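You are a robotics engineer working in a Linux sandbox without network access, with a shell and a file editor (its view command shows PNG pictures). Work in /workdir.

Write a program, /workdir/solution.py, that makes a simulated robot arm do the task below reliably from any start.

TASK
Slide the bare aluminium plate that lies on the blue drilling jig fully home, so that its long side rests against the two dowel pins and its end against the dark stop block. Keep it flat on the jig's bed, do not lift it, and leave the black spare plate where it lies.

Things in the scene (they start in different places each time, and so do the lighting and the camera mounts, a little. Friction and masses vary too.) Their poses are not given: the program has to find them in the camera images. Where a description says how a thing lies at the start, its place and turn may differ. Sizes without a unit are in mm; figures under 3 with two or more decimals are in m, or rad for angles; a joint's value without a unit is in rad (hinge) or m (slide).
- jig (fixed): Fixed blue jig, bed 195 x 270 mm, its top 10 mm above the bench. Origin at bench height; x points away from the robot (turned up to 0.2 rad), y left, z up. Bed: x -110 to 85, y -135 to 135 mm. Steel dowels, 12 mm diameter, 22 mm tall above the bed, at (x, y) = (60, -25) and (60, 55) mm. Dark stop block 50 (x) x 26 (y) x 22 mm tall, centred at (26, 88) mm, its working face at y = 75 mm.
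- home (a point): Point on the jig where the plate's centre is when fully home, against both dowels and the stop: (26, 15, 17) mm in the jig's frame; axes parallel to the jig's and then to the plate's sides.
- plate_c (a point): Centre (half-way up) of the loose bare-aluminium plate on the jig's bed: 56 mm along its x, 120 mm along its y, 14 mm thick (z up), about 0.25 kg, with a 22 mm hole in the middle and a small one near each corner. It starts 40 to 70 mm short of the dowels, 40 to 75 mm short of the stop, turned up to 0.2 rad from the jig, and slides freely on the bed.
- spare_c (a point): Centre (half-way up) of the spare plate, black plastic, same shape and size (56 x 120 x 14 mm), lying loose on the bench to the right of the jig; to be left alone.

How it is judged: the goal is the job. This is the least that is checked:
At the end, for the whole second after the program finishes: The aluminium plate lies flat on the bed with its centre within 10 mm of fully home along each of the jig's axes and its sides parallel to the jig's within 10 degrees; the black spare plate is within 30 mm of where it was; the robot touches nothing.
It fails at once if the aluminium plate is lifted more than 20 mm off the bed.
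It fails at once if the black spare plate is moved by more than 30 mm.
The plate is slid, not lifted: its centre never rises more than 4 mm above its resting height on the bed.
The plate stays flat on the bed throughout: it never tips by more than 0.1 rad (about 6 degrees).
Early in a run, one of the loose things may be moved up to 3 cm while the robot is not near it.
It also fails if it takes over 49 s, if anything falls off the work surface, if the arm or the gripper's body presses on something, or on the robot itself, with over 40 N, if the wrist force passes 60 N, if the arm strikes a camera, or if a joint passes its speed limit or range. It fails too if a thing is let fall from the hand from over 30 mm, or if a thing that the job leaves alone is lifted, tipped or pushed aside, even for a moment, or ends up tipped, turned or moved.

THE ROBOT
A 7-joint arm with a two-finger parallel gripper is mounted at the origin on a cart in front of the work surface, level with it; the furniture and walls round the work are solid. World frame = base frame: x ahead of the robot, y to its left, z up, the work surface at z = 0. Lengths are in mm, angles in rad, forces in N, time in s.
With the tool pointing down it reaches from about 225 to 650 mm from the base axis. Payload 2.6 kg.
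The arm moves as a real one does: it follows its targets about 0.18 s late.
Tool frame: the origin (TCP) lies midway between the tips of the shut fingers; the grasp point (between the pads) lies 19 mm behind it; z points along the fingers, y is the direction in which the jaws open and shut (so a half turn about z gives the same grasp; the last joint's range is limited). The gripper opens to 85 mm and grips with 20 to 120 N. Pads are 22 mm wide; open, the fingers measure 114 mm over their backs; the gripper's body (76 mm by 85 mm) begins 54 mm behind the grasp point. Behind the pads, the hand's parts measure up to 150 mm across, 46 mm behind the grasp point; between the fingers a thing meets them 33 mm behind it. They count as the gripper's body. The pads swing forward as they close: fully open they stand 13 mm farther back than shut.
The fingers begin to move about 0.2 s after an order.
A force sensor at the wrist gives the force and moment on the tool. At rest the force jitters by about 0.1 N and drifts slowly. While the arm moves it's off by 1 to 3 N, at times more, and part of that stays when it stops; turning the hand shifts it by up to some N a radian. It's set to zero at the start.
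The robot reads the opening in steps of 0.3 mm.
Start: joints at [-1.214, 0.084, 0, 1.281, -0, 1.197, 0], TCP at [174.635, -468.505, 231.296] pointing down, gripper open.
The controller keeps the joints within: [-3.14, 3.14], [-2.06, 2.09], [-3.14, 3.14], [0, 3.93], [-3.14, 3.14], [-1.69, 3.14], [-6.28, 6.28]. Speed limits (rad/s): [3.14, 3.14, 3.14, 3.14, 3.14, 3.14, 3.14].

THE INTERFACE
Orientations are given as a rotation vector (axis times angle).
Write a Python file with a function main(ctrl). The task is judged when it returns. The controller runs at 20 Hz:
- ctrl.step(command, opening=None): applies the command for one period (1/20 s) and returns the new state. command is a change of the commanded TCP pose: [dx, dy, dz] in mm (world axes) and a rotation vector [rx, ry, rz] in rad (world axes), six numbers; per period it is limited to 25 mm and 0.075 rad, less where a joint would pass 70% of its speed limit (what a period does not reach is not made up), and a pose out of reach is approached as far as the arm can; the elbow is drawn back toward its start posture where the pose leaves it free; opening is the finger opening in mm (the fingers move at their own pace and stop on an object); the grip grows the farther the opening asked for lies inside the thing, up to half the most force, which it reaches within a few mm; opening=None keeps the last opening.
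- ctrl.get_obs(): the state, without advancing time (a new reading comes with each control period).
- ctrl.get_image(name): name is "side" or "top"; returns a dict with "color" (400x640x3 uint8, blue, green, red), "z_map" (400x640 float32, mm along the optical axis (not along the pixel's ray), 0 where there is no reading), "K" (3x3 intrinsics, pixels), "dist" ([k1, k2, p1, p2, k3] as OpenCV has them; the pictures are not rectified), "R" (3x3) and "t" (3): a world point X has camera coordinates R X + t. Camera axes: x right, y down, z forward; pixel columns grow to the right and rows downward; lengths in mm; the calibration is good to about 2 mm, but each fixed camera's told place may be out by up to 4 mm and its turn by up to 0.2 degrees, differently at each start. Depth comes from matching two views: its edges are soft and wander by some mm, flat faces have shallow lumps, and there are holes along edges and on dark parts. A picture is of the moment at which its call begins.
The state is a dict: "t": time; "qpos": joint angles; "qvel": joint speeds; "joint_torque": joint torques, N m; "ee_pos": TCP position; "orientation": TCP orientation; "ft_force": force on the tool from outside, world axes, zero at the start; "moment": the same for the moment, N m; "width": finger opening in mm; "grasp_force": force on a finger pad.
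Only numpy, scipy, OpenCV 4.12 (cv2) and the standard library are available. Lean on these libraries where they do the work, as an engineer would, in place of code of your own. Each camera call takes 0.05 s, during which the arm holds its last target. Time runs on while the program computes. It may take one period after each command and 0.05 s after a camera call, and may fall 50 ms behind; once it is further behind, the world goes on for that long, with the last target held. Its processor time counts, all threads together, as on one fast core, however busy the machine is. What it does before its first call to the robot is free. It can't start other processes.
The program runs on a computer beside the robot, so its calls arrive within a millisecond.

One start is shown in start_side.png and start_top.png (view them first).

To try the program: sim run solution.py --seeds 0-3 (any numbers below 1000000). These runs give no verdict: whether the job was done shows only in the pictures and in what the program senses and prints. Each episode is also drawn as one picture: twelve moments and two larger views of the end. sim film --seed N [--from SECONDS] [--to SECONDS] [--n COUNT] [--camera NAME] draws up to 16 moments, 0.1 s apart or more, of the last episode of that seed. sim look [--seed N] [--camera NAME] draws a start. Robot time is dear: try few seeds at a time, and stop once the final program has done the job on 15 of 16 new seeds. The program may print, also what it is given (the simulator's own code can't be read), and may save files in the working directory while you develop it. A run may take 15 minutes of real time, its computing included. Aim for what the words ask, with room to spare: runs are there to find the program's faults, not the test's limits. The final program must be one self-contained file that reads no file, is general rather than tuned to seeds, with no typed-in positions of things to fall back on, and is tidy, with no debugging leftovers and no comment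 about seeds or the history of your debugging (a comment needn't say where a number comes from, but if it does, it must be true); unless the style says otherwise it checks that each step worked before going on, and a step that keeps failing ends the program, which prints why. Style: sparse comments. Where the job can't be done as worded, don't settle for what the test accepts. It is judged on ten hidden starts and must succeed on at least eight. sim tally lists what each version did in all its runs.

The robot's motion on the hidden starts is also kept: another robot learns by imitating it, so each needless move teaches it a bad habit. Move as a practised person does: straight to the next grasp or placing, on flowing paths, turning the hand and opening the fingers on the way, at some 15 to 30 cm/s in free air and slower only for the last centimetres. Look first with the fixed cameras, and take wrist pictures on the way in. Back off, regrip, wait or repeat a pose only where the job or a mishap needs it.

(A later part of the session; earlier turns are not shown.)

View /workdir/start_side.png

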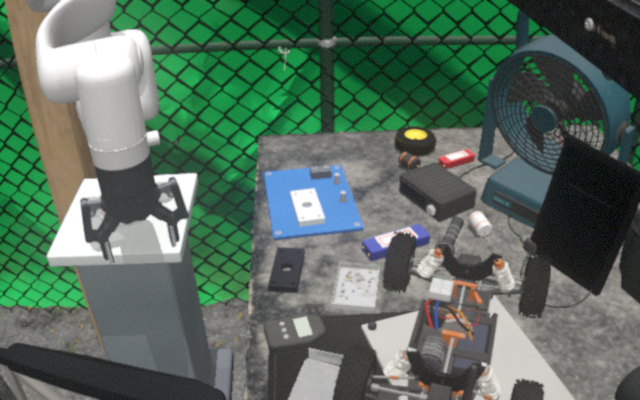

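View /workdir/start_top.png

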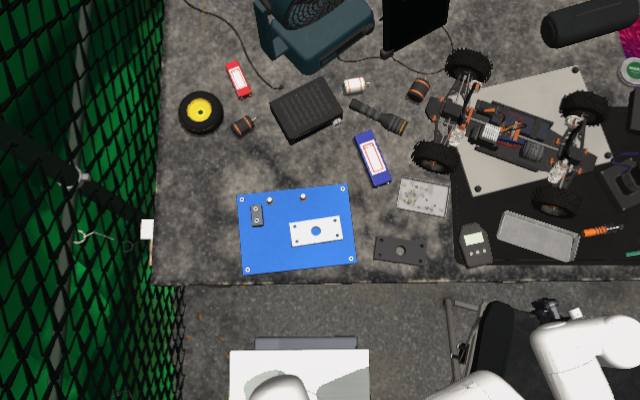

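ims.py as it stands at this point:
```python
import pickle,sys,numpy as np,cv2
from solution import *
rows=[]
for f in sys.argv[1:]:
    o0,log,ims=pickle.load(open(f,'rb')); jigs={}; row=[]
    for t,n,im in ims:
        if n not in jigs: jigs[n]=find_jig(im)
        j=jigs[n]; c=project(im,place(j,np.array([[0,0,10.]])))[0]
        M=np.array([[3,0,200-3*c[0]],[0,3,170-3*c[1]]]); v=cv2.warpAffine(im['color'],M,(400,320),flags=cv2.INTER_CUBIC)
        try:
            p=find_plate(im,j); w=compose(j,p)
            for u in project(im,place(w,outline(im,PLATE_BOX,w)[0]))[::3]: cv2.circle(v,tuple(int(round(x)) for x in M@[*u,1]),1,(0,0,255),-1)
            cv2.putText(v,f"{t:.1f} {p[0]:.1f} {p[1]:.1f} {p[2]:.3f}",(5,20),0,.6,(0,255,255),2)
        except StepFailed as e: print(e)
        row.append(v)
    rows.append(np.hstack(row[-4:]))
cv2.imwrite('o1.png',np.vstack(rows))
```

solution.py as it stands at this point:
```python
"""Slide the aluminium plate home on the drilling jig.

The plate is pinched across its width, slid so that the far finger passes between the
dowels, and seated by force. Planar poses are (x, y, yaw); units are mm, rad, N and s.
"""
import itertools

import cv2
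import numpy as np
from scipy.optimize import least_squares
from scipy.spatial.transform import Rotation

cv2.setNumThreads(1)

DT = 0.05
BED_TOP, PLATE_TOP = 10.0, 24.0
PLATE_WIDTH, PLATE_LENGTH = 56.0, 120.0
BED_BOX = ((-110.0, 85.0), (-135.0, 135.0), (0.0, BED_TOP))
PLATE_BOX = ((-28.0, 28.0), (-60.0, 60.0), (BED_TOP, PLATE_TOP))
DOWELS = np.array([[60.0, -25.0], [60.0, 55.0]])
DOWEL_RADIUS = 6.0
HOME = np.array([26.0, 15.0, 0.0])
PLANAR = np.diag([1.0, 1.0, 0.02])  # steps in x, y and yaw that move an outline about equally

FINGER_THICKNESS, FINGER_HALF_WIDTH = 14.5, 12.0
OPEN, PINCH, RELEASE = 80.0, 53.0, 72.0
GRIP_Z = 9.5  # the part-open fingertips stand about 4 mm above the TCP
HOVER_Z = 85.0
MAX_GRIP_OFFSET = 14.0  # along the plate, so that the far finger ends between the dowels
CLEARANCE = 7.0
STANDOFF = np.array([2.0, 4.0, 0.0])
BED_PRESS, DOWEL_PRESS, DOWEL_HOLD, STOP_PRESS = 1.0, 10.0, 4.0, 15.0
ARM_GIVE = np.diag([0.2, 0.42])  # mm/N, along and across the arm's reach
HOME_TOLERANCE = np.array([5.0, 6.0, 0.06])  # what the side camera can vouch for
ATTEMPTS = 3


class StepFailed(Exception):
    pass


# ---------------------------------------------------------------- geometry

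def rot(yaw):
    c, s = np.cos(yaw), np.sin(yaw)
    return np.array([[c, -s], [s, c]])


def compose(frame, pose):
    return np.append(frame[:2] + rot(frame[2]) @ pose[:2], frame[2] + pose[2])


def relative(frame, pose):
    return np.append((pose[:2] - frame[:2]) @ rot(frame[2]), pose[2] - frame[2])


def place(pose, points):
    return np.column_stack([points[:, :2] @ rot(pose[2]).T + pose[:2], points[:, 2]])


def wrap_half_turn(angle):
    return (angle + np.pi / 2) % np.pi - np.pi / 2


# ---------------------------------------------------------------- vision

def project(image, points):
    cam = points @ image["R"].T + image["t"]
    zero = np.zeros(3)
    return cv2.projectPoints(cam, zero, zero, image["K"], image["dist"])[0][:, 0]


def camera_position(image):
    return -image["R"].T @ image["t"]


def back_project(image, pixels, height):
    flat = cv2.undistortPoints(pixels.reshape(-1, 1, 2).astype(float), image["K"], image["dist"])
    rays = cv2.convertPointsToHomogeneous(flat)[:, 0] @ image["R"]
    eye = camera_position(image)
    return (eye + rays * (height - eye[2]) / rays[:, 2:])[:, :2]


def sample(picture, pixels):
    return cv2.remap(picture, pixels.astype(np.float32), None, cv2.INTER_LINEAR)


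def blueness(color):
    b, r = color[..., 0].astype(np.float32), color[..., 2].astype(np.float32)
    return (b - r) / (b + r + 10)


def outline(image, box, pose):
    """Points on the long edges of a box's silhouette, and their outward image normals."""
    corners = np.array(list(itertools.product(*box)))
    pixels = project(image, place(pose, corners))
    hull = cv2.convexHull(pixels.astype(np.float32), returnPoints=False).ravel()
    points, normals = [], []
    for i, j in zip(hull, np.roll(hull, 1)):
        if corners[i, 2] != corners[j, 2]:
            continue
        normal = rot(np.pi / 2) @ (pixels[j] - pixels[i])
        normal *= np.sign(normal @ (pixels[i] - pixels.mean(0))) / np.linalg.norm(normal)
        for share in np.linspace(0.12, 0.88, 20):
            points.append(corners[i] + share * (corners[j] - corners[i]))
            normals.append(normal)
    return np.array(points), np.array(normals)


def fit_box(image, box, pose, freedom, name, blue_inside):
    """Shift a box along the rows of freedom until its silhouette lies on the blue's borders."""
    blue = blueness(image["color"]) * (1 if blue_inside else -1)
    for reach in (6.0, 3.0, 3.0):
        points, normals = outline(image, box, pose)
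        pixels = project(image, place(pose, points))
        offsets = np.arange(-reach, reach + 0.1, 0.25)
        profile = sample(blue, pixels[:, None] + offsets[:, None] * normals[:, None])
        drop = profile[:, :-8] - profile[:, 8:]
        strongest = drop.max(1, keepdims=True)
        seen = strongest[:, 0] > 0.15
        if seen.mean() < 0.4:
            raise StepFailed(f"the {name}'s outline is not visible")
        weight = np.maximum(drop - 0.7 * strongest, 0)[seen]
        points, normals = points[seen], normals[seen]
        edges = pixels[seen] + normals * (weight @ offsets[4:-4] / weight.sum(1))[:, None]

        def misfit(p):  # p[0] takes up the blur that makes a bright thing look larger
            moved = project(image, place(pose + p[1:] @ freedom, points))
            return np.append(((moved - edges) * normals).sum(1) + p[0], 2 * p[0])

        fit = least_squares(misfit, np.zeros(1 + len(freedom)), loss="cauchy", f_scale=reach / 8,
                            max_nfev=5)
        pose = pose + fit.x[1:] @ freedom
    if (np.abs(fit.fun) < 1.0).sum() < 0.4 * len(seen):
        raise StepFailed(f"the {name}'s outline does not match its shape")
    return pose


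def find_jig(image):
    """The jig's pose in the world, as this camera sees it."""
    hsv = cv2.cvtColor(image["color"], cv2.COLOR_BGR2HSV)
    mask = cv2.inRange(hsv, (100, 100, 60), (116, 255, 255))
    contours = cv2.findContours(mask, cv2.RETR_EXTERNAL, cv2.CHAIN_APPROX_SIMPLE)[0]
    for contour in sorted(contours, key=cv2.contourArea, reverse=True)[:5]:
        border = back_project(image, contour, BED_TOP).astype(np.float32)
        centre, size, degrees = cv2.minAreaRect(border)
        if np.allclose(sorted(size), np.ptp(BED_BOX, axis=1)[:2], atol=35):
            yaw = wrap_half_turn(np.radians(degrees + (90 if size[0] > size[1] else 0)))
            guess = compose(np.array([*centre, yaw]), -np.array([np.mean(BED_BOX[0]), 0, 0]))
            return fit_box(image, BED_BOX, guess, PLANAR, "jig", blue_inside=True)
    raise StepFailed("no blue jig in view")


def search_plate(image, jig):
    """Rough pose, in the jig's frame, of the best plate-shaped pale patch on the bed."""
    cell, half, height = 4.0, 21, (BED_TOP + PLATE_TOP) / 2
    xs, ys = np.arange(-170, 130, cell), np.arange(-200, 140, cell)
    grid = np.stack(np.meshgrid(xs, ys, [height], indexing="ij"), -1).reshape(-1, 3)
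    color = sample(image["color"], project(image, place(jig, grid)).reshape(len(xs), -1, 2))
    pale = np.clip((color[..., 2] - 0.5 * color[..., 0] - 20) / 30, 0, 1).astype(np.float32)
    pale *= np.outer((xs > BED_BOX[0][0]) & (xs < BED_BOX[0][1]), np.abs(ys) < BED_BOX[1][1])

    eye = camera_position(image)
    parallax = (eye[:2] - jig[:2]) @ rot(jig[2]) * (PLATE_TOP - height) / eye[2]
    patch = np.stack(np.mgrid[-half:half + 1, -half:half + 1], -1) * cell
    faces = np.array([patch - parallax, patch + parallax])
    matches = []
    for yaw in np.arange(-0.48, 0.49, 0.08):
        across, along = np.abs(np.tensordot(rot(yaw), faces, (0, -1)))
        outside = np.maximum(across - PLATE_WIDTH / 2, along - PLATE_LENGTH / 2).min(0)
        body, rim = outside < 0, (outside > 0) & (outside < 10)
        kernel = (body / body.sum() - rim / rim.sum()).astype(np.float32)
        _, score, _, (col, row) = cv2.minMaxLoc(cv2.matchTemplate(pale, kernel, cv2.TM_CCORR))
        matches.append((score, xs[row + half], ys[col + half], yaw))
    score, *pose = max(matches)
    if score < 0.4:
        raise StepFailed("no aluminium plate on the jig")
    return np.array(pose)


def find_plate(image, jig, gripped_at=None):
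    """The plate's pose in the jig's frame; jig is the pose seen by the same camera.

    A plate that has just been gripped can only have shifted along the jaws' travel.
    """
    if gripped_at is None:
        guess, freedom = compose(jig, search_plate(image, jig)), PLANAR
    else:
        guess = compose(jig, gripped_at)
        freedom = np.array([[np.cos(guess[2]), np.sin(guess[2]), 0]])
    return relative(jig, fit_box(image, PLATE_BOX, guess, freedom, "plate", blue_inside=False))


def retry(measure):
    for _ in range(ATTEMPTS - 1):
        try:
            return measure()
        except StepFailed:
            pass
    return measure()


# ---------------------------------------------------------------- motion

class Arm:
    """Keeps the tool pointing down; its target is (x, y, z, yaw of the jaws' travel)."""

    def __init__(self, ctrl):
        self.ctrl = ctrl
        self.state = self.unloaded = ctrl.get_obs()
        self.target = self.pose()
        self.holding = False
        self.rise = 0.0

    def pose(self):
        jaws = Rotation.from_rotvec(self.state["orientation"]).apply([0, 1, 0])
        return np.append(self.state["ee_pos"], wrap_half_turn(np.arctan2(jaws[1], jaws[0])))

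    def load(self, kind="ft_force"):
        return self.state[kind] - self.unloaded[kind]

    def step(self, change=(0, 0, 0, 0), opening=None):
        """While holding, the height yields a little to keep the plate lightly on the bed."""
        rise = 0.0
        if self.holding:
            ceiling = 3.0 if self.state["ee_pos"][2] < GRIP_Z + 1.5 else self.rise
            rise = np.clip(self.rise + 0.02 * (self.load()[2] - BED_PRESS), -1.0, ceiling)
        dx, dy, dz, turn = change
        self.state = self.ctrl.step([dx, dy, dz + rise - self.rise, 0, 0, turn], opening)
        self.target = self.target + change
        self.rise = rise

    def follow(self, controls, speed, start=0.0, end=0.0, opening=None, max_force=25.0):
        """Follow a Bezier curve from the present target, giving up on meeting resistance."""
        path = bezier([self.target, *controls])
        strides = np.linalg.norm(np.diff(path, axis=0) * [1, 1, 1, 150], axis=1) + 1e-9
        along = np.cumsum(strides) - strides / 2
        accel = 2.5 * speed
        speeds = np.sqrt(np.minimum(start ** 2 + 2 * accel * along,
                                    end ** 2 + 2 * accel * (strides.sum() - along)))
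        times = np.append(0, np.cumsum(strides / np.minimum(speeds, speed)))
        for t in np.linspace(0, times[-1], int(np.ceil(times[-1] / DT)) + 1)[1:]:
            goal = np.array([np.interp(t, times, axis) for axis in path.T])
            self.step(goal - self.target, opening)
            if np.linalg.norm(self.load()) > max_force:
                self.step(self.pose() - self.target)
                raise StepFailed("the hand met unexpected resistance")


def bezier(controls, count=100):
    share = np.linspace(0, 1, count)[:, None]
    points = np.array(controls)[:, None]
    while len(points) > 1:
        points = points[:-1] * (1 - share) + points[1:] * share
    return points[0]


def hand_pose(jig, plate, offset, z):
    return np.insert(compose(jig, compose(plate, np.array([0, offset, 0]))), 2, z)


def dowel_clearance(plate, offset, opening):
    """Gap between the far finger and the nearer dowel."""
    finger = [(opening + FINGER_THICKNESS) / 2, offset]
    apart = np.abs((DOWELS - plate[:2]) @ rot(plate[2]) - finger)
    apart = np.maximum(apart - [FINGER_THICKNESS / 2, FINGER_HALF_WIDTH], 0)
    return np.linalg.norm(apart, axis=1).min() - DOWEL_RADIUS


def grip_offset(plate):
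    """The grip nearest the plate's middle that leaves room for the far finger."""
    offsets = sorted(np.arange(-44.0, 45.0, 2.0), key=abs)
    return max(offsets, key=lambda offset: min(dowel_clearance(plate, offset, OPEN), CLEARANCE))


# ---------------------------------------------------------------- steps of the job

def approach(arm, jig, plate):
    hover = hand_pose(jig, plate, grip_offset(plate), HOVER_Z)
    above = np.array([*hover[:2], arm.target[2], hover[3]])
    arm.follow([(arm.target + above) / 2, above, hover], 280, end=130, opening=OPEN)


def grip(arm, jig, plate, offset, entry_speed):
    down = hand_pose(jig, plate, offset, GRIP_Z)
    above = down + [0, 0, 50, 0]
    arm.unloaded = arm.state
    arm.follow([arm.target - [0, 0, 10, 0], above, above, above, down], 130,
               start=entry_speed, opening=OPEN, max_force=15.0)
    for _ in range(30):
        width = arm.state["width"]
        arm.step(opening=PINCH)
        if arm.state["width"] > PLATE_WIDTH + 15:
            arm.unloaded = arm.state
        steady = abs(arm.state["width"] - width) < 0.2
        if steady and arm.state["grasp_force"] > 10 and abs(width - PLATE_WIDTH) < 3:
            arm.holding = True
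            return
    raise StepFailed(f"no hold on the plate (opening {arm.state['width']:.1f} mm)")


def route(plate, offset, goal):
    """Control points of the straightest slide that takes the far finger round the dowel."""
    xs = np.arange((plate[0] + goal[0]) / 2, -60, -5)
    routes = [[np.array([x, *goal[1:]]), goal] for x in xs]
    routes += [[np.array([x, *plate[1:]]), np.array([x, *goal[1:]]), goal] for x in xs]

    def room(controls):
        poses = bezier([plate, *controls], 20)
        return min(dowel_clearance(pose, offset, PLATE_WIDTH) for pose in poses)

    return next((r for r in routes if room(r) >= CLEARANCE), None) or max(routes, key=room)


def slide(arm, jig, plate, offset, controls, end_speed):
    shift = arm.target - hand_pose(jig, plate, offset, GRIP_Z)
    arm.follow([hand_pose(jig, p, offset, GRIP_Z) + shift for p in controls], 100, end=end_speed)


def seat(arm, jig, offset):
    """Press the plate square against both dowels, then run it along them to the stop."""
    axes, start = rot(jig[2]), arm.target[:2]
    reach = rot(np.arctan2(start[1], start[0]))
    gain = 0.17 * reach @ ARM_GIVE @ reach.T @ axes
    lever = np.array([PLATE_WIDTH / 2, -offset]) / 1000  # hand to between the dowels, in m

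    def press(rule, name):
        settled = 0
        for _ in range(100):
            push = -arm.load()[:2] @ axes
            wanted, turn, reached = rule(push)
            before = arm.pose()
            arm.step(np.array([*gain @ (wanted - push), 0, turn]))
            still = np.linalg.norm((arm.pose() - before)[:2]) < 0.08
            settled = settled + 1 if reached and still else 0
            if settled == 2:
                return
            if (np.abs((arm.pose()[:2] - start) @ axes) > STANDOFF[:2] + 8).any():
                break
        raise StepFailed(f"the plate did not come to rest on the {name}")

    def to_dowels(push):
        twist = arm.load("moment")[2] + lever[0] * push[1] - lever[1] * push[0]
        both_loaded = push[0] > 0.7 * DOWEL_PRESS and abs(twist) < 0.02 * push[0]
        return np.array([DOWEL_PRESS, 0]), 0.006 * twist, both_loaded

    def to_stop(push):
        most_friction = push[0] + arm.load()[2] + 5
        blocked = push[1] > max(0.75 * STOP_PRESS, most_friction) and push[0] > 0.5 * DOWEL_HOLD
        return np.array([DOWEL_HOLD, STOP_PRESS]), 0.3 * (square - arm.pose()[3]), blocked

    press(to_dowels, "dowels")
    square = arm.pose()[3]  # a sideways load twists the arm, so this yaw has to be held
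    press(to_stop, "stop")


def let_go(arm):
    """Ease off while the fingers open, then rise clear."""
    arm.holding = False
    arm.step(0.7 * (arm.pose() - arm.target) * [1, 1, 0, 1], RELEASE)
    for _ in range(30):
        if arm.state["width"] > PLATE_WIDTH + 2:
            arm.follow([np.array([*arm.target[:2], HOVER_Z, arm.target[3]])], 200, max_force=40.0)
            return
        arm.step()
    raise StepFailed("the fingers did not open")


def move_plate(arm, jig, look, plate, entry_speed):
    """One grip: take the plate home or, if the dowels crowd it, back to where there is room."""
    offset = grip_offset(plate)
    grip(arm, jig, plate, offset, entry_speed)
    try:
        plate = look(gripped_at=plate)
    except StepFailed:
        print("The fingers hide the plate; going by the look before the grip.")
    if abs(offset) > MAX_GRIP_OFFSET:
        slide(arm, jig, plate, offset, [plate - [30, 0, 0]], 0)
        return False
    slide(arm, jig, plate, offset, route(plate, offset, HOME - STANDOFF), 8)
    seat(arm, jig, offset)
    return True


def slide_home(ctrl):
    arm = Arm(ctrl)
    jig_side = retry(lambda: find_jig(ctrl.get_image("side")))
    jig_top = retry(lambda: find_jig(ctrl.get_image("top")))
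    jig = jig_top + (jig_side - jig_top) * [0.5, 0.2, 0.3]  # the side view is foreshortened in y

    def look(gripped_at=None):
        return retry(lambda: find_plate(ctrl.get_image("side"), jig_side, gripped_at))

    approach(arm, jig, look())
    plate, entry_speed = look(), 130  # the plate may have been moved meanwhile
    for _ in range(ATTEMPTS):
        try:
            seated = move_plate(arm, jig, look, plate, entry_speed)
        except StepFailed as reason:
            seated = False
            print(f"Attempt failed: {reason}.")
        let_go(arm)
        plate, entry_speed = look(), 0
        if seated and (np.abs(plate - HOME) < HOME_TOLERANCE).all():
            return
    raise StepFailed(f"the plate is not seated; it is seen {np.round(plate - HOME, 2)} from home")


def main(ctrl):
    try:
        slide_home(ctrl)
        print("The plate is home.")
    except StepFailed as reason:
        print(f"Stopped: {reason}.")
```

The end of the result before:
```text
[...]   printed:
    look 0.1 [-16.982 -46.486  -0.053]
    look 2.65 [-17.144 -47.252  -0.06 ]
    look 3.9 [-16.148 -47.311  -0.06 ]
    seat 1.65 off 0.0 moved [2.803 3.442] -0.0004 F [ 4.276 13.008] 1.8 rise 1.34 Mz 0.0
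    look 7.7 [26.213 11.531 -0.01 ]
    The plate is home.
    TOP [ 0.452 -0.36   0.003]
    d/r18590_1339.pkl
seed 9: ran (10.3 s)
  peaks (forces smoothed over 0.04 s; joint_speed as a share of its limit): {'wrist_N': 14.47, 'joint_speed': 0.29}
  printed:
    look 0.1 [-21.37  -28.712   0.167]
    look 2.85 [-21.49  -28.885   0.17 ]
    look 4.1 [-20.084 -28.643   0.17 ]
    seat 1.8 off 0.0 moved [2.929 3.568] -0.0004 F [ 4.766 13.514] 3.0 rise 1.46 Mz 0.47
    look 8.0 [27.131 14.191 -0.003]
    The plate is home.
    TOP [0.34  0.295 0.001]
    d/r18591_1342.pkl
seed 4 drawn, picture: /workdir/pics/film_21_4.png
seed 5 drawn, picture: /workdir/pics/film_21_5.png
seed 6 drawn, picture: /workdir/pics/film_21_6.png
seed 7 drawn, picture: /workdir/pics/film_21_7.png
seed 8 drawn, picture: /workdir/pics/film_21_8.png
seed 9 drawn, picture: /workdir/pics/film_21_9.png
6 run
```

```bash
cd /workdir; sed -i 's/ceiling = 3.0 if/ceiling = 4.5 if/' solution.py
cat > stress.py <<'E'
_ap=approach; _mp=move_plate; _n=[0]
def approach(arm,jig,plate): _ap(arm,jig,plate+[21,-21,0.1])
def move_plate(arm,jig,look,plate,es):
    _n[0]+=1
    if _n[0]>1:
        print('offset',grip_offset(plate)); return _mp(arm,jig,look,plate,es)
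    grip(arm,jig,plate,0,es); plate=look(gripped_at=plate)
    goal=np.array([9,-26,0.05]) if plate[2]>0 else np.array([7,-40,-0.05])
    slide(arm,jig,plate,0,[goal],0)
    for k in range(6): arm.step()
    r=RELEASE; globals()['RELEASE']=64.
    return False
_lg=let_go
def let_go(arm): _lg(arm); globals()['RELEASE']=72.
E
cat solution.py stress.py wrap.py > dev.py; sim run dev.py --seeds 8-9
python3 - <<'E'
import glob,pickle,numpy as np
for f in sorted(glob.glob('d/r18[5-9]*')):
    o,l,i=pickle.load(open(f,'rb')); h=[r for c,_,r in l if r['grasp_force']>10]; z=np.array([r['ee_pos'][2] for r in h]); print(f,z.min().round(2),z.max().round(2),min(r['ft_force'][2] for r in h).round(1))
E
```

```text
seed 8: ran (13.45 s)
  peaks (forces smoothed over 0.04 s; joint_speed as a share of its limit): {'wrist_N': 13.97, 'joint_speed': 0.29}
  printed:
    look 0.1 [-16.982 -46.486  -0.053]
    look 2.65 [-17.147 -47.25   -0.06 ]
    look 4.05 [-16.118 -47.312  -0.06 ]
    look 6.0 [  6.582 -40.452  -0.056]
    offset -8.0
    look 7.45 [  7.352 -40.495  -0.056]
    seat 1.6 off -8.0 moved [2.605 3.196] -0.0025 F [ 4.087 13.11 ] 1.6 rise 1.39 Mz -0.13
    look 11.15 [26.364 11.738 -0.009]
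    The plate is home.
    TOP [ 0.438 -0.462  0.004]
    d/r18676_1417.pkl
seed 9: ran (17.3 s)
  peaks (forces smoothed over 0.04 s; joint_speed as a share of its limit): {'wrist_N': 15.07, 'joint_speed': 0.28}
  printed:
    look 0.1 [-21.37  -28.712   0.167]
    look 2.8 [-21.77  -28.754   0.155]
    look 4.25 [-20.198 -28.508   0.155]
    look 6.3 [  8.35  -26.238   0.059]
    offset 24.0
    look 7.8 [  9.721 -26.156   0.059]
    look 9.55 [-17.246 -25.971   0.056]
    offset 0.0
    look 11.05 [-15.796 -25.891   0.056]
    seat 1.95 off 0.0 moved [2.899 3.733] -0.0011 F [ 4.879 13.966] 3.1 rise 1.46 Mz 0.41
    look 15.0 [26.968 14.401 -0.007]
    The plate is home.
    TOP [ 0.289  0.299 -0.002]
    d/r18687_1418.pkl
seed 8 drawn, picture: /workdir/pics/film_23_8.png
seed 9 drawn, picture: /workdir/pics/film_23_9.png
2 run
d/r18552_1308.pkl 9.65 10.08 -1.5
d/r18555_1307.pkl 10.27 11.12 -2.6
d/r18556_1309.pkl 10.17 10.82 -1.1
d/r18556_1310.pkl 9.86 10.4 -1.7
d/r18590_1339.pkl 9.73 10.14 -0.3
d/r18591_1342.pkl 9.72 10.23 -2.0
d/r18676_1417.pkl 9.73 10.11 0.2
d/r18687_1418.pkl 9.71 10.21 -1.6
```

```bash
cd /workdir; python3 - <<'E'
s=open('solution.py').read()
s=s.replace('GRIP_Z + 1.5','GRIP_Z + 2')
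s=s.replace('''HOME_TOLERANCE).all():
            return
''','''HOME_TOLERANCE).all():
            return plate - HOME
''').replace('''        slide_home(ctrl)
        print("The plate is home.")''','''        dx, dy, turn = slide_home(ctrl)
        print(f"Seated; the side camera sees it {dx:.1f}, {dy:.1f} mm, {turn:.3f} rad from home.")''')
s=s.replace('''    for _ in range(ATTEMPTS):
        try:
            seated''','''    for _ in range(ATTEMPTS):
        try:
            seated''')
s=s.replace('''    approach(arm, jig, look())
    plate, entry_speed = look(), 130  #''','''    approach(arm, jig, look())
    plate, entry_speed = look(), DESCENT_SPEED  #''').replace('280, end=130','TRAVEL_SPEED, end=DESCENT_SPEED').replace('down], 130,','down], DESCENT_SPEED,')
s=s.replace('''    arm.follow([hand_pose(jig, p, offset, GRIP_Z) + shift for p in controls], 100, end=end_speed)''','''    path = [hand_pose(jig, pose, offset, GRIP_Z) + shift for pose in controls]
    arm.follow(path, SLIDE_SPEED, end=end_speed)''')
s=s.replace('''    arm.follow([(arm.target + above) / 2, above, hover], TRAVEL_SPEED, end=DESCENT_SPEED, opening=OPEN)''','''    arm.follow([(arm.target + above) / 2, above, hover], TRAVEL_SPEED,
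               end=DESCENT_SPEED, opening=OPEN)''')
s=s.replace('''            arm.follow([np.array([*arm.target[:2], HOVER_Z, arm.target[3]])], 200, max_force=40.0)''','''            clear = np.array([*arm.target[:2], HOVER_Z, arm.target[3]])
            arm.follow([clear], RETREAT_SPEED, max_force=40.0)''')
s=s.replace('HOVER_Z = 85.0\n','HOVER_Z = 85.0\nTRAVEL_SPEED, DESCENT_SPEED, SLIDE_SPEED, RETREAT_SPEED = 280.0, 130.0, 100.0, 200.0\n')
open('solution.py','w').write(s)
E
cat solution.py; sim run solution.py --seeds 100-107
```

```text
"""Slide the aluminium plate home on the drilling jig.

The plate is pinched across its width, slid so that the far finger passes between the
dowels, and seated by force. Planar poses are (x, y, yaw); units are mm, rad, N and s.
"""
import itertools

import cv2
import numpy as np
from scipy.optimize import least_squares
from scipy.spatial.transform import Rotation

cv2.setNumThreads(1)

DT = 0.05
BED_TOP, PLATE_TOP = 10.0, 24.0
PLATE_WIDTH, PLATE_LENGTH = 56.0, 120.0
BED_BOX = ((-110.0, 85.0), (-135.0, 135.0), (0.0, BED_TOP))
PLATE_BOX = ((-28.0, 28.0), (-60.0, 60.0), (BED_TOP, PLATE_TOP))
DOWELS = np.array([[60.0, -25.0], [60.0, 55.0]])
DOWEL_RADIUS = 6.0
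HOME = np.array([26.0, 15.0, 0.0])
PLANAR = np.diag([1.0, 1.0, 0.02])  # steps in x, y and yaw that move an outline about equally

FINGER_THICKNESS, FINGER_HALF_WIDTH = 14.5, 12.0
OPEN, PINCH, RELEASE = 80.0, 53.0, 72.0
GRIP_Z = 9.5  # the part-open fingertips stand about 4 mm above the TCP
HOVER_Z = 85.0
TRAVEL_SPEED, DESCENT_SPEED, SLIDE_SPEED, RETREAT_SPEED = 280.0, 130.0, 100.0, 200.0
MAX_GRIP_OFFSET = 14.0  # along the plate, so that the far finger ends between the dowels
CLEARANCE = 7.0
STANDOFF = np.array([2.0, 4.0, 0.0])
BED_PRESS, DOWEL_PRESS, DOWEL_HOLD, STOP_PRESS = 1.0, 10.0, 4.0, 15.0
ARM_GIVE = np.diag([0.2, 0.42])  # mm/N, along and across the arm's reach
HOME_TOLERANCE = np.array([5.0, 6.0, 0.06])  # what the side camera can vouch for
ATTEMPTS = 3


class StepFailed(Exception):
    pass


# ---------------------------------------------------------------- geometry

def rot(yaw):
    c, s = np.cos(yaw), np.sin(yaw)
    return np.array([[c, -s], [s, c]])


def compose(frame, pose):
    return np.append(frame[:2] + rot(frame[2]) @ pose[:2], frame[2] + pose[2])


def relative(frame, pose):
    return np.append((pose[:2] - frame[:2]) @ rot(frame[2]), pose[2] - frame[2])


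def place(pose, points):
    return np.column_stack([points[:, :2] @ rot(pose[2]).T + pose[:2], points[:, 2]])


def wrap_half_turn(angle):
    return (angle + np.pi / 2) % np.pi - np.pi / 2


# ---------------------------------------------------------------- vision

def project(image, points):
    cam = points @ image["R"].T + image["t"]
    zero = np.zeros(3)
    return cv2.projectPoints(cam, zero, zero, image["K"], image["dist"])[0][:, 0]


def camera_position(image):
    return -image["R"].T @ image["t"]


def back_project(image, pixels, height):
    flat = cv2.undistortPoints(pixels.reshape(-1, 1, 2).astype(float), image["K"], image["dist"])
    rays = cv2.convertPointsToHomogeneous(flat)[:, 0] @ image["R"]
    eye = camera_position(image)
    return (eye + rays * (height - eye[2]) / rays[:, 2:])[:, :2]


def sample(picture, pixels):
    return cv2.remap(picture, pixels.astype(np.float32), None, cv2.INTER_LINEAR)


def blueness(color):
    b, r = color[..., 0].astype(np.float32), color[..., 2].astype(np.float32)
    return (b - r) / (b + r + 10)


def outline(image, box, pose):
    """Points on the long edges of a box's silhouette, and their outward image normals."""
    corners = np.array(list(itertools.product(*box)))
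    pixels = project(image, place(pose, corners))
    hull = cv2.convexHull(pixels.astype(np.float32), returnPoints=False).ravel()
    points, normals = [], []
    for i, j in zip(hull, np.roll(hull, 1)):
        if corners[i, 2] != corners[j, 2]:
            continue
        normal = rot(np.pi / 2) @ (pixels[j] - pixels[i])
        normal *= np.sign(normal @ (pixels[i] - pixels.mean(0))) / np.linalg.norm(normal)
        for share in np.linspace(0.12, 0.88, 20):
            points.append(corners[i] + share * (corners[j] - corners[i]))
            normals.append(normal)
    return np.array(points), np.array(normals)


def fit_box(image, box, pose, freedom, name, blue_inside):
    """Shift a box along the rows of freedom until its silhouette lies on the blue's borders."""
    blue = blueness(image["color"]) * (1 if blue_inside else -1)
    for reach in (6.0, 3.0, 3.0):
        points, normals = outline(image, box, pose)
        pixels = project(image, place(pose, points))
        offsets = np.arange(-reach, reach + 0.1, 0.25)
        profile = sample(blue, pixels[:, None] + offsets[:, None] * normals[:, None])
        drop = profile[:, :-8] - profile[:, 8:]
        strongest = drop.max(1, keepdims=True)
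        seen = strongest[:, 0] > 0.15
        if seen.mean() < 0.4:
            raise StepFailed(f"the {name}'s outline is not visible")
        weight = np.maximum(drop - 0.7 * strongest, 0)[seen]
        points, normals = points[seen], normals[seen]
        edges = pixels[seen] + normals * (weight @ offsets[4:-4] / weight.sum(1))[:, None]

        def misfit(p):  # p[0] takes up the blur that makes a bright thing look larger
            moved = project(image, place(pose + p[1:] @ freedom, points))
            return np.append(((moved - edges) * normals).sum(1) + p[0], 2 * p[0])

        fit = least_squares(misfit, np.zeros(1 + len(freedom)), loss="cauchy", f_scale=reach / 8,
                            max_nfev=5)
        pose = pose + fit.x[1:] @ freedom
    if (np.abs(fit.fun) < 1.0).sum() < 0.4 * len(seen):
        raise StepFailed(f"the {name}'s outline does not match its shape")
    return pose


def find_jig(image):
    """The jig's pose in the world, as this camera sees it."""
    hsv = cv2.cvtColor(image["color"], cv2.COLOR_BGR2HSV)
    mask = cv2.inRange(hsv, (100, 100, 60), (116, 255, 255))
    contours = cv2.findContours(mask, cv2.RETR_EXTERNAL, cv2.CHAIN_APPROX_SIMPLE)[0]
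    for contour in sorted(contours, key=cv2.contourArea, reverse=True)[:5]:
        border = back_project(image, contour, BED_TOP).astype(np.float32)
        centre, size, degrees = cv2.minAreaRect(border)
        if np.allclose(sorted(size), np.ptp(BED_BOX, axis=1)[:2], atol=35):
            yaw = wrap_half_turn(np.radians(degrees + (90 if size[0] > size[1] else 0)))
            guess = compose(np.array([*centre, yaw]), -np.array([np.mean(BED_BOX[0]), 0, 0]))
            return fit_box(image, BED_BOX, guess, PLANAR, "jig", blue_inside=True)
    raise StepFailed("no blue jig in view")


def search_plate(image, jig):
    """Rough pose, in the jig's frame, of the best plate-shaped pale patch on the bed."""
    cell, half, height = 4.0, 21, (BED_TOP + PLATE_TOP) / 2
    xs, ys = np.arange(-170, 130, cell), np.arange(-200, 140, cell)
    grid = np.stack(np.meshgrid(xs, ys, [height], indexing="ij"), -1).reshape(-1, 3)
    color = sample(image["color"], project(image, place(jig, grid)).reshape(len(xs), -1, 2))
    pale = np.clip((color[..., 2] - 0.5 * color[..., 0] - 20) / 30, 0, 1).astype(np.float32)
    pale *= np.outer((xs > BED_BOX[0][0]) & (xs < BED_BOX[0][1]), np.abs(ys) < BED_BOX[1][1])

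    eye = camera_position(image)
    parallax = (eye[:2] - jig[:2]) @ rot(jig[2]) * (PLATE_TOP - height) / eye[2]
    patch = np.stack(np.mgrid[-half:half + 1, -half:half + 1], -1) * cell
    faces = np.array([patch - parallax, patch + parallax])
    matches = []
    for yaw in np.arange(-0.48, 0.49, 0.08):
        across, along = np.abs(np.tensordot(rot(yaw), faces, (0, -1)))
        outside = np.maximum(across - PLATE_WIDTH / 2, along - PLATE_LENGTH / 2).min(0)
        body, rim = outside < 0, (outside > 0) & (outside < 10)
        kernel = (body / body.sum() - rim / rim.sum()).astype(np.float32)
        _, score, _, (col, row) = cv2.minMaxLoc(cv2.matchTemplate(pale, kernel, cv2.TM_CCORR))
        matches.append((score, xs[row + half], ys[col + half], yaw))
    score, *pose = max(matches)
    if score < 0.4:
        raise StepFailed("no aluminium plate on the jig")
    return np.array(pose)


def find_plate(image, jig, gripped_at=None):
    """The plate's pose in the jig's frame; jig is the pose seen by the same camera.

    A plate that has just been gripped can only have shifted along the jaws' travel.
    """
    if gripped_at is None:
        guess, freedom = compose(jig, search_plate(image, jig)), PLANAR
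    else:
        guess = compose(jig, gripped_at)
        freedom = np.array([[np.cos(guess[2]), np.sin(guess[2]), 0]])
    return relative(jig, fit_box(image, PLATE_BOX, guess, freedom, "plate", blue_inside=False))


def retry(measure):
    for _ in range(ATTEMPTS - 1):
        try:
            return measure()
        except StepFailed:
            pass
    return measure()


# ---------------------------------------------------------------- motion

class Arm:
    """Keeps the tool pointing down; its target is (x, y, z, yaw of the jaws' travel)."""

    def __init__(self, ctrl):
        self.ctrl = ctrl
        self.state = self.unloaded = ctrl.get_obs()
        self.target = self.pose()
        self.holding = False
        self.rise = 0.0

    def pose(self):
        jaws = Rotation.from_rotvec(self.state["orientation"]).apply([0, 1, 0])
        return np.append(self.state["ee_pos"], wrap_half_turn(np.arctan2(jaws[1], jaws[0])))

    def load(self, kind="ft_force"):
        return self.state[kind] - self.unloaded[kind]

    def step(self, change=(0, 0, 0, 0), opening=None):
        """While holding, the height yields a little to keep the plate lightly on the bed."""
        rise = 0.0
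        if self.holding:
            ceiling = 4.5 if self.state["ee_pos"][2] < GRIP_Z + 2 else self.rise
            rise = np.clip(self.rise + 0.02 * (self.load()[2] - BED_PRESS), -1.0, ceiling)
        dx, dy, dz, turn = change
        self.state = self.ctrl.step([dx, dy, dz + rise - self.rise, 0, 0, turn], opening)
        self.target = self.target + change
        self.rise = rise

    def follow(self, controls, speed, start=0.0, end=0.0, opening=None, max_force=25.0):
        """Follow a Bezier curve from the present target, giving up on meeting resistance."""
        path = bezier([self.target, *controls])
        strides = np.linalg.norm(np.diff(path, axis=0) * [1, 1, 1, 150], axis=1) + 1e-9
        along = np.cumsum(strides) - strides / 2
        accel = 2.5 * speed
        speeds = np.sqrt(np.minimum(start ** 2 + 2 * accel * along,
                                    end ** 2 + 2 * accel * (strides.sum() - along)))
        times = np.append(0, np.cumsum(strides / np.minimum(speeds, speed)))
        for t in np.linspace(0, times[-1], int(np.ceil(times[-1] / DT)) + 1)[1:]:
            goal = np.array([np.interp(t, times, axis) for axis in path.T])
            self.step(goal - self.target, opening)
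            if np.linalg.norm(self.load()) > max_force:
                self.step(self.pose() - self.target)
                raise StepFailed("the hand met unexpected resistance")


def bezier(controls, count=100):
    share = np.linspace(0, 1, count)[:, None]
    points = np.array(controls)[:, None]
    while len(points) > 1:
        points = points[:-1] * (1 - share) + points[1:] * share
    return points[0]


def hand_pose(jig, plate, offset, z):
    return np.insert(compose(jig, compose(plate, np.array([0, offset, 0]))), 2, z)


def dowel_clearance(plate, offset, opening):
    """Gap between the far finger and the nearer dowel."""
    finger = [(opening + FINGER_THICKNESS) / 2, offset]
    apart = np.abs((DOWELS - plate[:2]) @ rot(plate[2]) - finger)
    apart = np.maximum(apart - [FINGER_THICKNESS / 2, FINGER_HALF_WIDTH], 0)
    return np.linalg.norm(apart, axis=1).min() - DOWEL_RADIUS


def grip_offset(plate):
    """The grip nearest the plate's middle that leaves room for the far finger."""
    offsets = sorted(np.arange(-44.0, 45.0, 2.0), key=abs)
    return max(offsets, key=lambda offset: min(dowel_clearance(plate, offset, OPEN), CLEARANCE))


# ---------------------------------------------------------------- steps of the job

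def approach(arm, jig, plate):
    hover = hand_pose(jig, plate, grip_offset(plate), HOVER_Z)
    above = np.array([*hover[:2], arm.target[2], hover[3]])
    arm.follow([(arm.target + above) / 2, above, hover], TRAVEL_SPEED,
               end=DESCENT_SPEED, opening=OPEN)


def grip(arm, jig, plate, offset, entry_speed):
    down = hand_pose(jig, plate, offset, GRIP_Z)
    above = down + [0, 0, 50, 0]
    arm.unloaded = arm.state
    arm.follow([arm.target - [0, 0, 10, 0], above, above, above, down], DESCENT_SPEED,
               start=entry_speed, opening=OPEN, max_force=15.0)
    for _ in range(30):
        width = arm.state["width"]
        arm.step(opening=PINCH)
        if arm.state["width"] > PLATE_WIDTH + 15:
            arm.unloaded = arm.state
        steady = abs(arm.state["width"] - width) < 0.2
        if steady and arm.state["grasp_force"] > 10 and abs(width - PLATE_WIDTH) < 3:
            arm.holding = True
            return
    raise StepFailed(f"no hold on the plate (opening {arm.state['width']:.1f} mm)")


def route(plate, offset, goal):
    """Control points of the straightest slide that takes the far finger round the dowel."""
    xs = np.arange((plate[0] + goal[0]) / 2, -60, -5)
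    routes = [[np.array([x, *goal[1:]]), goal] for x in xs]
    routes += [[np.array([x, *plate[1:]]), np.array([x, *goal[1:]]), goal] for x in xs]

    def room(controls):
        poses = bezier([plate, *controls], 20)
        return min(dowel_clearance(pose, offset, PLATE_WIDTH) for pose in poses)

    return next((r for r in routes if room(r) >= CLEARANCE), None) or max(routes, key=room)


def slide(arm, jig, plate, offset, controls, end_speed):
    shift = arm.target - hand_pose(jig, plate, offset, GRIP_Z)
    path = [hand_pose(jig, pose, offset, GRIP_Z) + shift for pose in controls]
    arm.follow(path, SLIDE_SPEED, end=end_speed)


def seat(arm, jig, offset):
    """Press the plate square against both dowels, then run it along them to the stop."""
    axes, start = rot(jig[2]), arm.target[:2]
    reach = rot(np.arctan2(start[1], start[0]))
    gain = 0.17 * reach @ ARM_GIVE @ reach.T @ axes
    lever = np.array([PLATE_WIDTH / 2, -offset]) / 1000  # hand to between the dowels, in m

    def press(rule, name):
        settled = 0
        for _ in range(100):
            push = -arm.load()[:2] @ axes
            wanted, turn, reached = rule(push)
            before = arm.pose()
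            arm.step(np.array([*gain @ (wanted - push), 0, turn]))
            still = np.linalg.norm((arm.pose() - before)[:2]) < 0.08
            settled = settled + 1 if reached and still else 0
            if settled == 2:
                return
            if (np.abs((arm.pose()[:2] - start) @ axes) > STANDOFF[:2] + 8).any():
                break
        raise StepFailed(f"the plate did not come to rest on the {name}")

    def to_dowels(push):
        twist = arm.load("moment")[2] + lever[0] * push[1] - lever[1] * push[0]
        both_loaded = push[0] > 0.7 * DOWEL_PRESS and abs(twist) < 0.02 * push[0]
        return np.array([DOWEL_PRESS, 0]), 0.006 * twist, both_loaded

    def to_stop(push):
        most_friction = push[0] + arm.load()[2] + 5
        blocked = push[1] > max(0.75 * STOP_PRESS, most_friction) and push[0] > 0.5 * DOWEL_HOLD
        return np.array([DOWEL_HOLD, STOP_PRESS]), 0.3 * (square - arm.pose()[3]), blocked

    press(to_dowels, "dowels")
    square = arm.pose()[3]  # a sideways load twists the arm, so this yaw has to be held
    press(to_stop, "stop")


def let_go(arm):
    """Ease off while the fingers open, then rise clear."""
    arm.holding = False
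    arm.step(0.7 * (arm.pose() - arm.target) * [1, 1, 0, 1], RELEASE)
    for _ in range(30):
        if arm.state["width"] > PLATE_WIDTH + 2:
            clear = np.array([*arm.target[:2], HOVER_Z, arm.target[3]])
            arm.follow([clear], RETREAT_SPEED, max_force=40.0)
            return
        arm.step()
    raise StepFailed("the fingers did not open")


def move_plate(arm, jig, look, plate, entry_speed):
    """One grip: take the plate home or, if the dowels crowd it, back to where there is room."""
    offset = grip_offset(plate)
    grip(arm, jig, plate, offset, entry_speed)
    try:
        plate = look(gripped_at=plate)
    except StepFailed:
        print("The fingers hide the plate; going by the look before the grip.")
    if abs(offset) > MAX_GRIP_OFFSET:
        slide(arm, jig, plate, offset, [plate - [30, 0, 0]], 0)
        return False
    slide(arm, jig, plate, offset, route(plate, offset, HOME - STANDOFF), 8)
    seat(arm, jig, offset)
    return True


def slide_home(ctrl):
    arm = Arm(ctrl)
    jig_side = retry(lambda: find_jig(ctrl.get_image("side")))
    jig_top = retry(lambda: find_jig(ctrl.get_image("top")))
    jig = jig_top + (jig_side - jig_top) * [0.5, 0.2, 0.3]  # the side view is foreshortened in y

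    def look(gripped_at=None):
        return retry(lambda: find_plate(ctrl.get_image("side"), jig_side, gripped_at))

    approach(arm, jig, look())
    plate, entry_speed = look(), DESCENT_SPEED  # the plate may have been moved meanwhile
    for _ in range(ATTEMPTS):
        try:
            seated = move_plate(arm, jig, look, plate, entry_speed)
        except StepFailed as reason:
            seated = False
            print(f"Attempt failed: {reason}.")
        let_go(arm)
        plate, entry_speed = look(), 0
        if seated and (np.abs(plate - HOME) < HOME_TOLERANCE).all():
            return plate - HOME
    raise StepFailed(f"the plate is not seated; it is seen {np.round(plate - HOME, 2)} from home")


def main(ctrl):
    try:
        dx, dy, turn = slide_home(ctrl)
        print(f"Seated; the side camera sees it {dx:.1f}, {dy:.1f} mm, {turn:.3f} rad from home.")
    except StepFailed as reason:
        print(f"Stopped: {reason}.")
seed 100: ran (9.15 s)
  peaks (forces smoothed over 0.04 s; joint_speed as a share of its limit): {'wrist_N': 15.1, 'joint_speed': 0.28}
  printed:
    Seated; the side camera sees it -0.7, -2.6 mm, 0.010 rad from home.
seed 101: ran (9.55 s)
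  peaks (forces smoothed over 0.04 s; joint_speed as a share of its limit): {'wrist_N': 14.54, 'joint_speed': 0.31}
  printed:
    Seated; the side camera sees it 1.3, -1.3 mm, 0.004 rad from home.
seed 102: ran (10.0 s)
  peaks (forces smoothed over 0.04 s; joint_speed as a share of its limit): {'wrist_N': 14.89, 'joint_speed': 0.3}
  printed:
    Seated; the side camera sees it -1.1, -1.5 mm, 0.020 rad from home.
seed 103: ran (9.5 s)
  peaks (forces smoothed over 0.04 s; joint_speed as a share of its limit): {'wrist_N': 13.82, 'joint_speed': 0.26}
  printed:
    Seated; the side camera sees it 0.5, -3.1 mm, -0.016 rad from home.
seed 104: ran (9.6 s)
  peaks (forces smoothed over 0.04 s; joint_speed as a share of its limit): {'wrist_N': 17.28, 'joint_speed': 0.31}
  printed:
    Seated; the side camera sees it -0.3, -0.6 mm, -0.014 rad from home.
seed 105: ran (9.55 s)
  peaks (forces smoothed over 0.04 s; joint_speed as a share of its limit): {'wrist_N': 14.63, 'joint_speed': 0.29}
  printed:
    Seated; the side camera sees it -0.4, -4.5 mm, -0.014 rad from home.
seed 106: ran (9.25 s)
  peaks (forces smoothed over 0.04 s; joint_speed as a share of its limit): {'wrist_N': 14.67, 'joint_speed': 0.29}
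  printed:
    Seated; the side camera sees it -0.0, 0.6 mm, -0.005 rad from home.
seed 107: ran (9.15 s)
  peaks (forces smoothed over 0.04 s; joint_speed as a share of its limit): {'wrist_N': 14.37, 'joint_speed': 0.24}
  printed:
    Seated; the side camera sees it 0.5, -1.4 mm, -0.008 rad from home.
seed 100 drawn, picture: /workdir/pics/film_31_100.png
seed 101 drawn, picture: /workdir/pics/film_31_101.png
seed 102 drawn, picture: /workdir/pics/film_31_102.png
seed 103 drawn, picture: /workdir/pics/film_31_103.png
seed 104 drawn, picture: /workdir/pics/film_31_104.png
seed 105 drawn, picture: /workdir/pics/film_31_105.png
seed 106 drawn, picture: /workdir/pics/film_31_106.png
seed 107 drawn, picture: /workdir/pics/film_31_107.png
8 run
```

```bash
cd /workdir; cat solution.py wrap.py > dev.py; sim run dev.py --seeds 105;  python3 ims.py $(ls -t d/r*|head -1); sim run solution.py --seeds 108-115
```

View /workdir/o1.png

```text
seed 105: ran (10.5 s)
  peaks (forces smoothed over 0.04 s; joint_speed as a share of its limit): {'wrist_N': 14.61, 'joint_speed': 0.29}
  printed:
    look 0.1 [-31.608 -53.143   0.018]
    look 2.8 [-31.709 -54.553   0.014]
    look 4.05 [-28.578 -54.51    0.014]
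    seat 1.85 off 0.0 moved [2.228 2.905] 0.0005 F [ 3.812 13.714] 2.6 rise 1.74 Mz 0.31
    look 8.2 [25.584 10.507 -0.015]
    Seated; the side camera sees it -0.4, -4.5 mm, -0.015 rad from home.
    TOP [ 0.591  0.027 -0.011]
    d/r18847_1611.pkl
seed 105 drawn, picture: /workdir/pics/film_32_105.png
1 run
seed 108: ran (9.5 s)
  peaks (forces smoothed over 0.04 s; joint_speed as a share of its limit): {'wrist_N': 14.87, 'joint_speed': 0.29}
  printed:
    Seated; the side camera sees it 0.3, -2.0 mm, 0.002 rad from home.
seed 109: ran (9.45 s)
  peaks (forces smoothed over 0.04 s; joint_speed as a share of its limit): {'wrist_N': 15.13, 'joint_speed': 0.31}
  printed:
    Seated; the side camera sees it -0.4, -1.9 mm, 0.013 rad from home.
seed 110: ran (9.4 s)
  peaks (forces smoothed over 0.04 s; joint_speed as a share of its limit): {'wrist_N': 15.76, 'joint_speed': 0.29}
  printed:
    Seated; the side camera sees it -0.5, -0.2 mm, 0.003 rad from home.
seed 111: ran (9.35 s)
  peaks (forces smoothed over 0.04 s; joint_speed as a share of its limit): {'wrist_N': 15.03, 'joint_speed': 0.26}
  printed:
    Seated; the side camera sees it 0.7, 3.6 mm, 0.006 rad from home.
seed 112: ran (9.3 s)
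  peaks (forces smoothed over 0.04 s; joint_speed as a share of its limit): {'wrist_N': 15.04, 'joint_speed': 0.32}
  printed:
    Seated; the side camera sees it -0.4, -1.3 mm, 0.014 rad from home.
seed 113: ran (9.0 s)
  peaks (forces smoothed over 0.04 s; joint_speed as a share of its limit): {'wrist_N': 13.69, 'joint_speed': 0.3}
  printed:
    Seated; the side camera sees it 0.2, -1.6 mm, -0.008 rad from home.
seed 114: ran (8.9 s)
  peaks (forces smoothed over 0.04 s; joint_speed as a share of its limit): {'wrist_N': 15.07, 'joint_speed': 0.26}
  printed:
    Seated; the side camera sees it 0.9, -3.0 mm, -0.013 rad from home.
seed 115: ran (9.8 s)
  peaks (forces smoothed over 0.04 s; joint_speed as a share of its limit): {'wrist_N': 14.64, 'joint_speed': 0.3}
  printed:
    Seated; the side camera sees it 2.3, 0.9 mm, -0.024 rad from home.
seed 108 drawn, picture: /workdir/pics/film_40_108.png
seed 109 drawn, picture: /workdir/pics/film_40_109.png
seed 110 drawn, picture: /workdir/pics/film_40_110.png
seed 111 drawn, picture: /workdir/pics/film_40_111.png
seed 112 drawn, picture: /workdir/pics/film_40_112.png
seed 113 drawn, picture: /workdir/pics/film_40_113.png
seed 114 drawn, picture: /workdir/pics/film_40_114.png
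seed 115 drawn, picture: /workdir/pics/film_40_115.png
8 run
```

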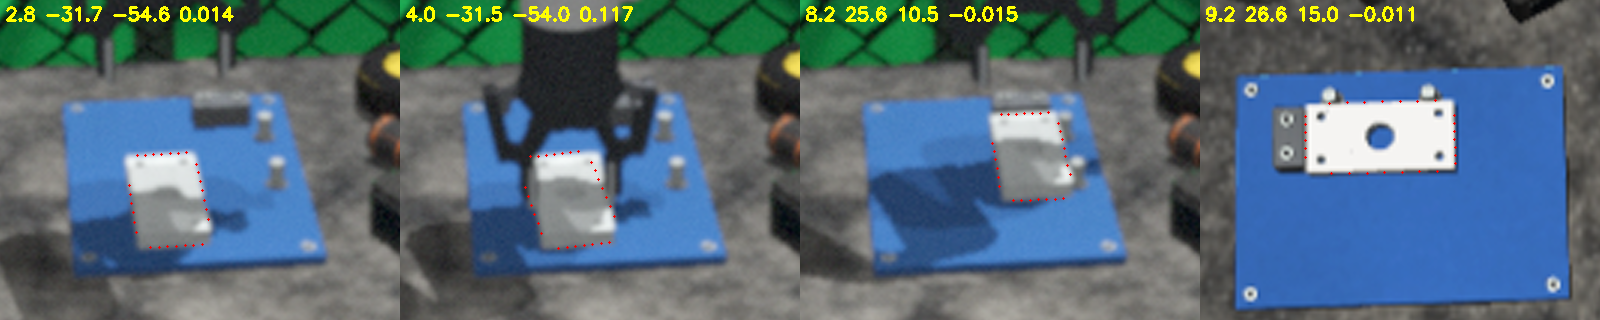

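View /workdir/pics/film_40_115.png

```bash
cd /workdir; sim tally; mkdir -p devfiles; mv cap.py v.py t.py t2.py t3.py wrap.py stress.py dev.py show.py ims.py o1.png o2.png d devfiles/; ls
```

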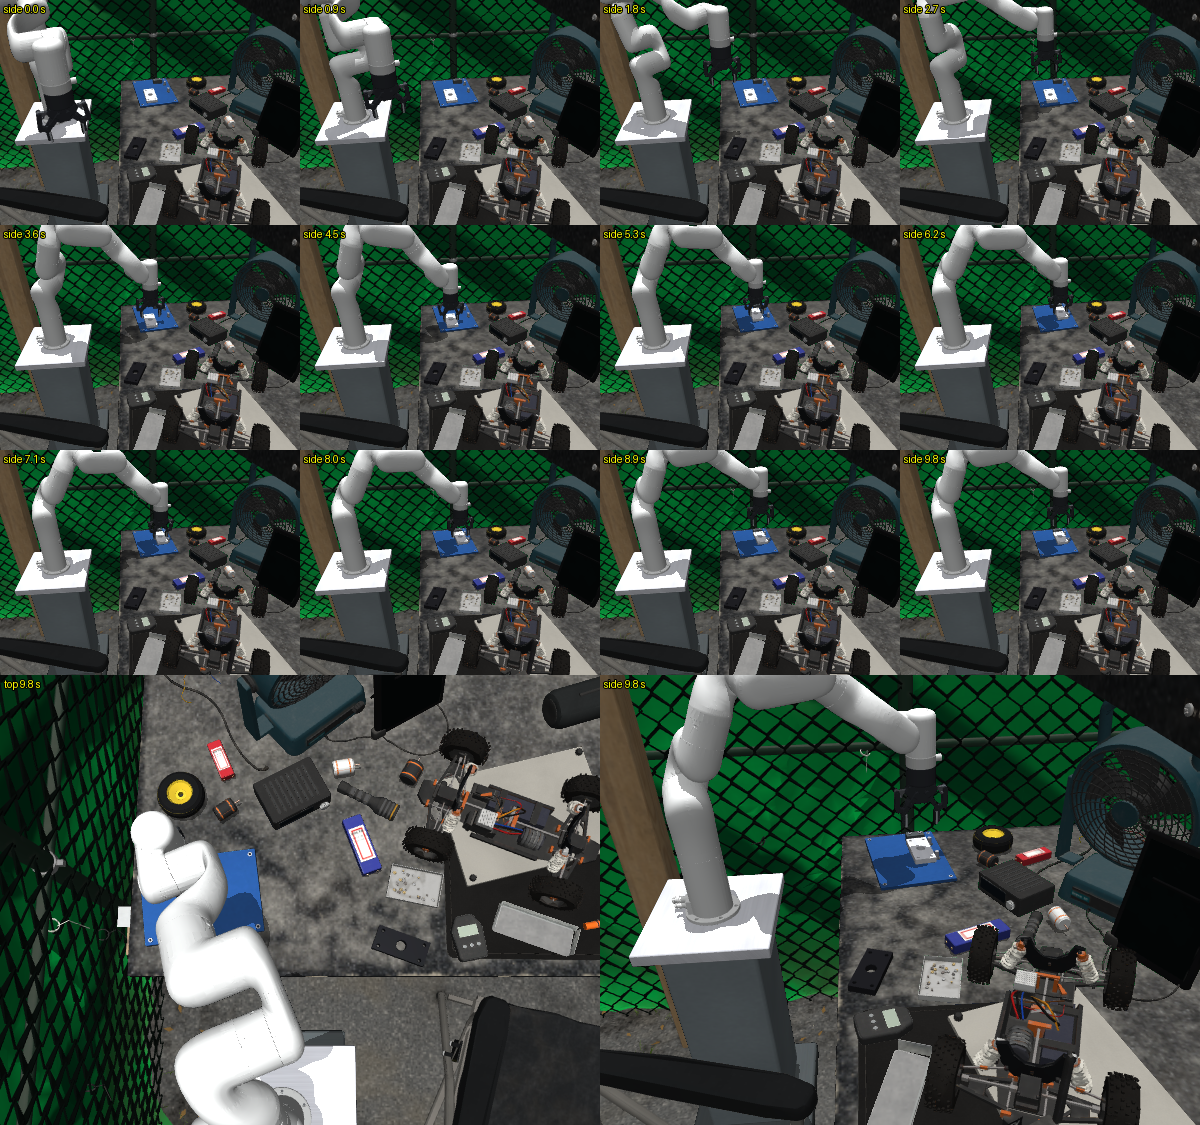

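```text
version 1, cap.py: 8 runs, on seeds 0-7; peak wrist force 0 N, highest fall 0 mm, largest shift of a thing to be left alone 0 mm
version 2, dev.py: 1 runs, on seeds 0; peak wrist force 19 N, highest fall 0 mm, largest shift of a thing to be left alone 0 mm
version 3, dev.py: 3 runs, on seeds 0-2; peak wrist force 18 N, highest fall 0 mm, largest shift of a thing to be left alone 0 mm
version 4, dev.py: 3 runs, on seeds 1-3; peak wrist force 16 N, highest fall 0 mm, largest shift of a thing to be left alone 0 mm
version 5, dev.py: 6 runs, on seeds 4-9; peak wrist force 20 N, highest fall 0 mm, largest shift of a thing to be left alone 0 mm
version 6, dev.py: 2 runs, on seeds 8-9; peak wrist force 15 N, highest fall 0 mm, largest shift of a thing to be left alone 0 mm
version 7, solution.py as it stands: 16 runs, on seeds 100-115; peak wrist force 17 N, highest fall 0 mm, largest shift of a thing to be left alone 0 mm
version 8, dev.py: 1 runs, on seeds 105; peak wrist force 15 N, highest fall 0 mm, largest shift of a thing to be left alone 0 mm
devfiles
pics
solution.py
start_side.png
start_top.png
```

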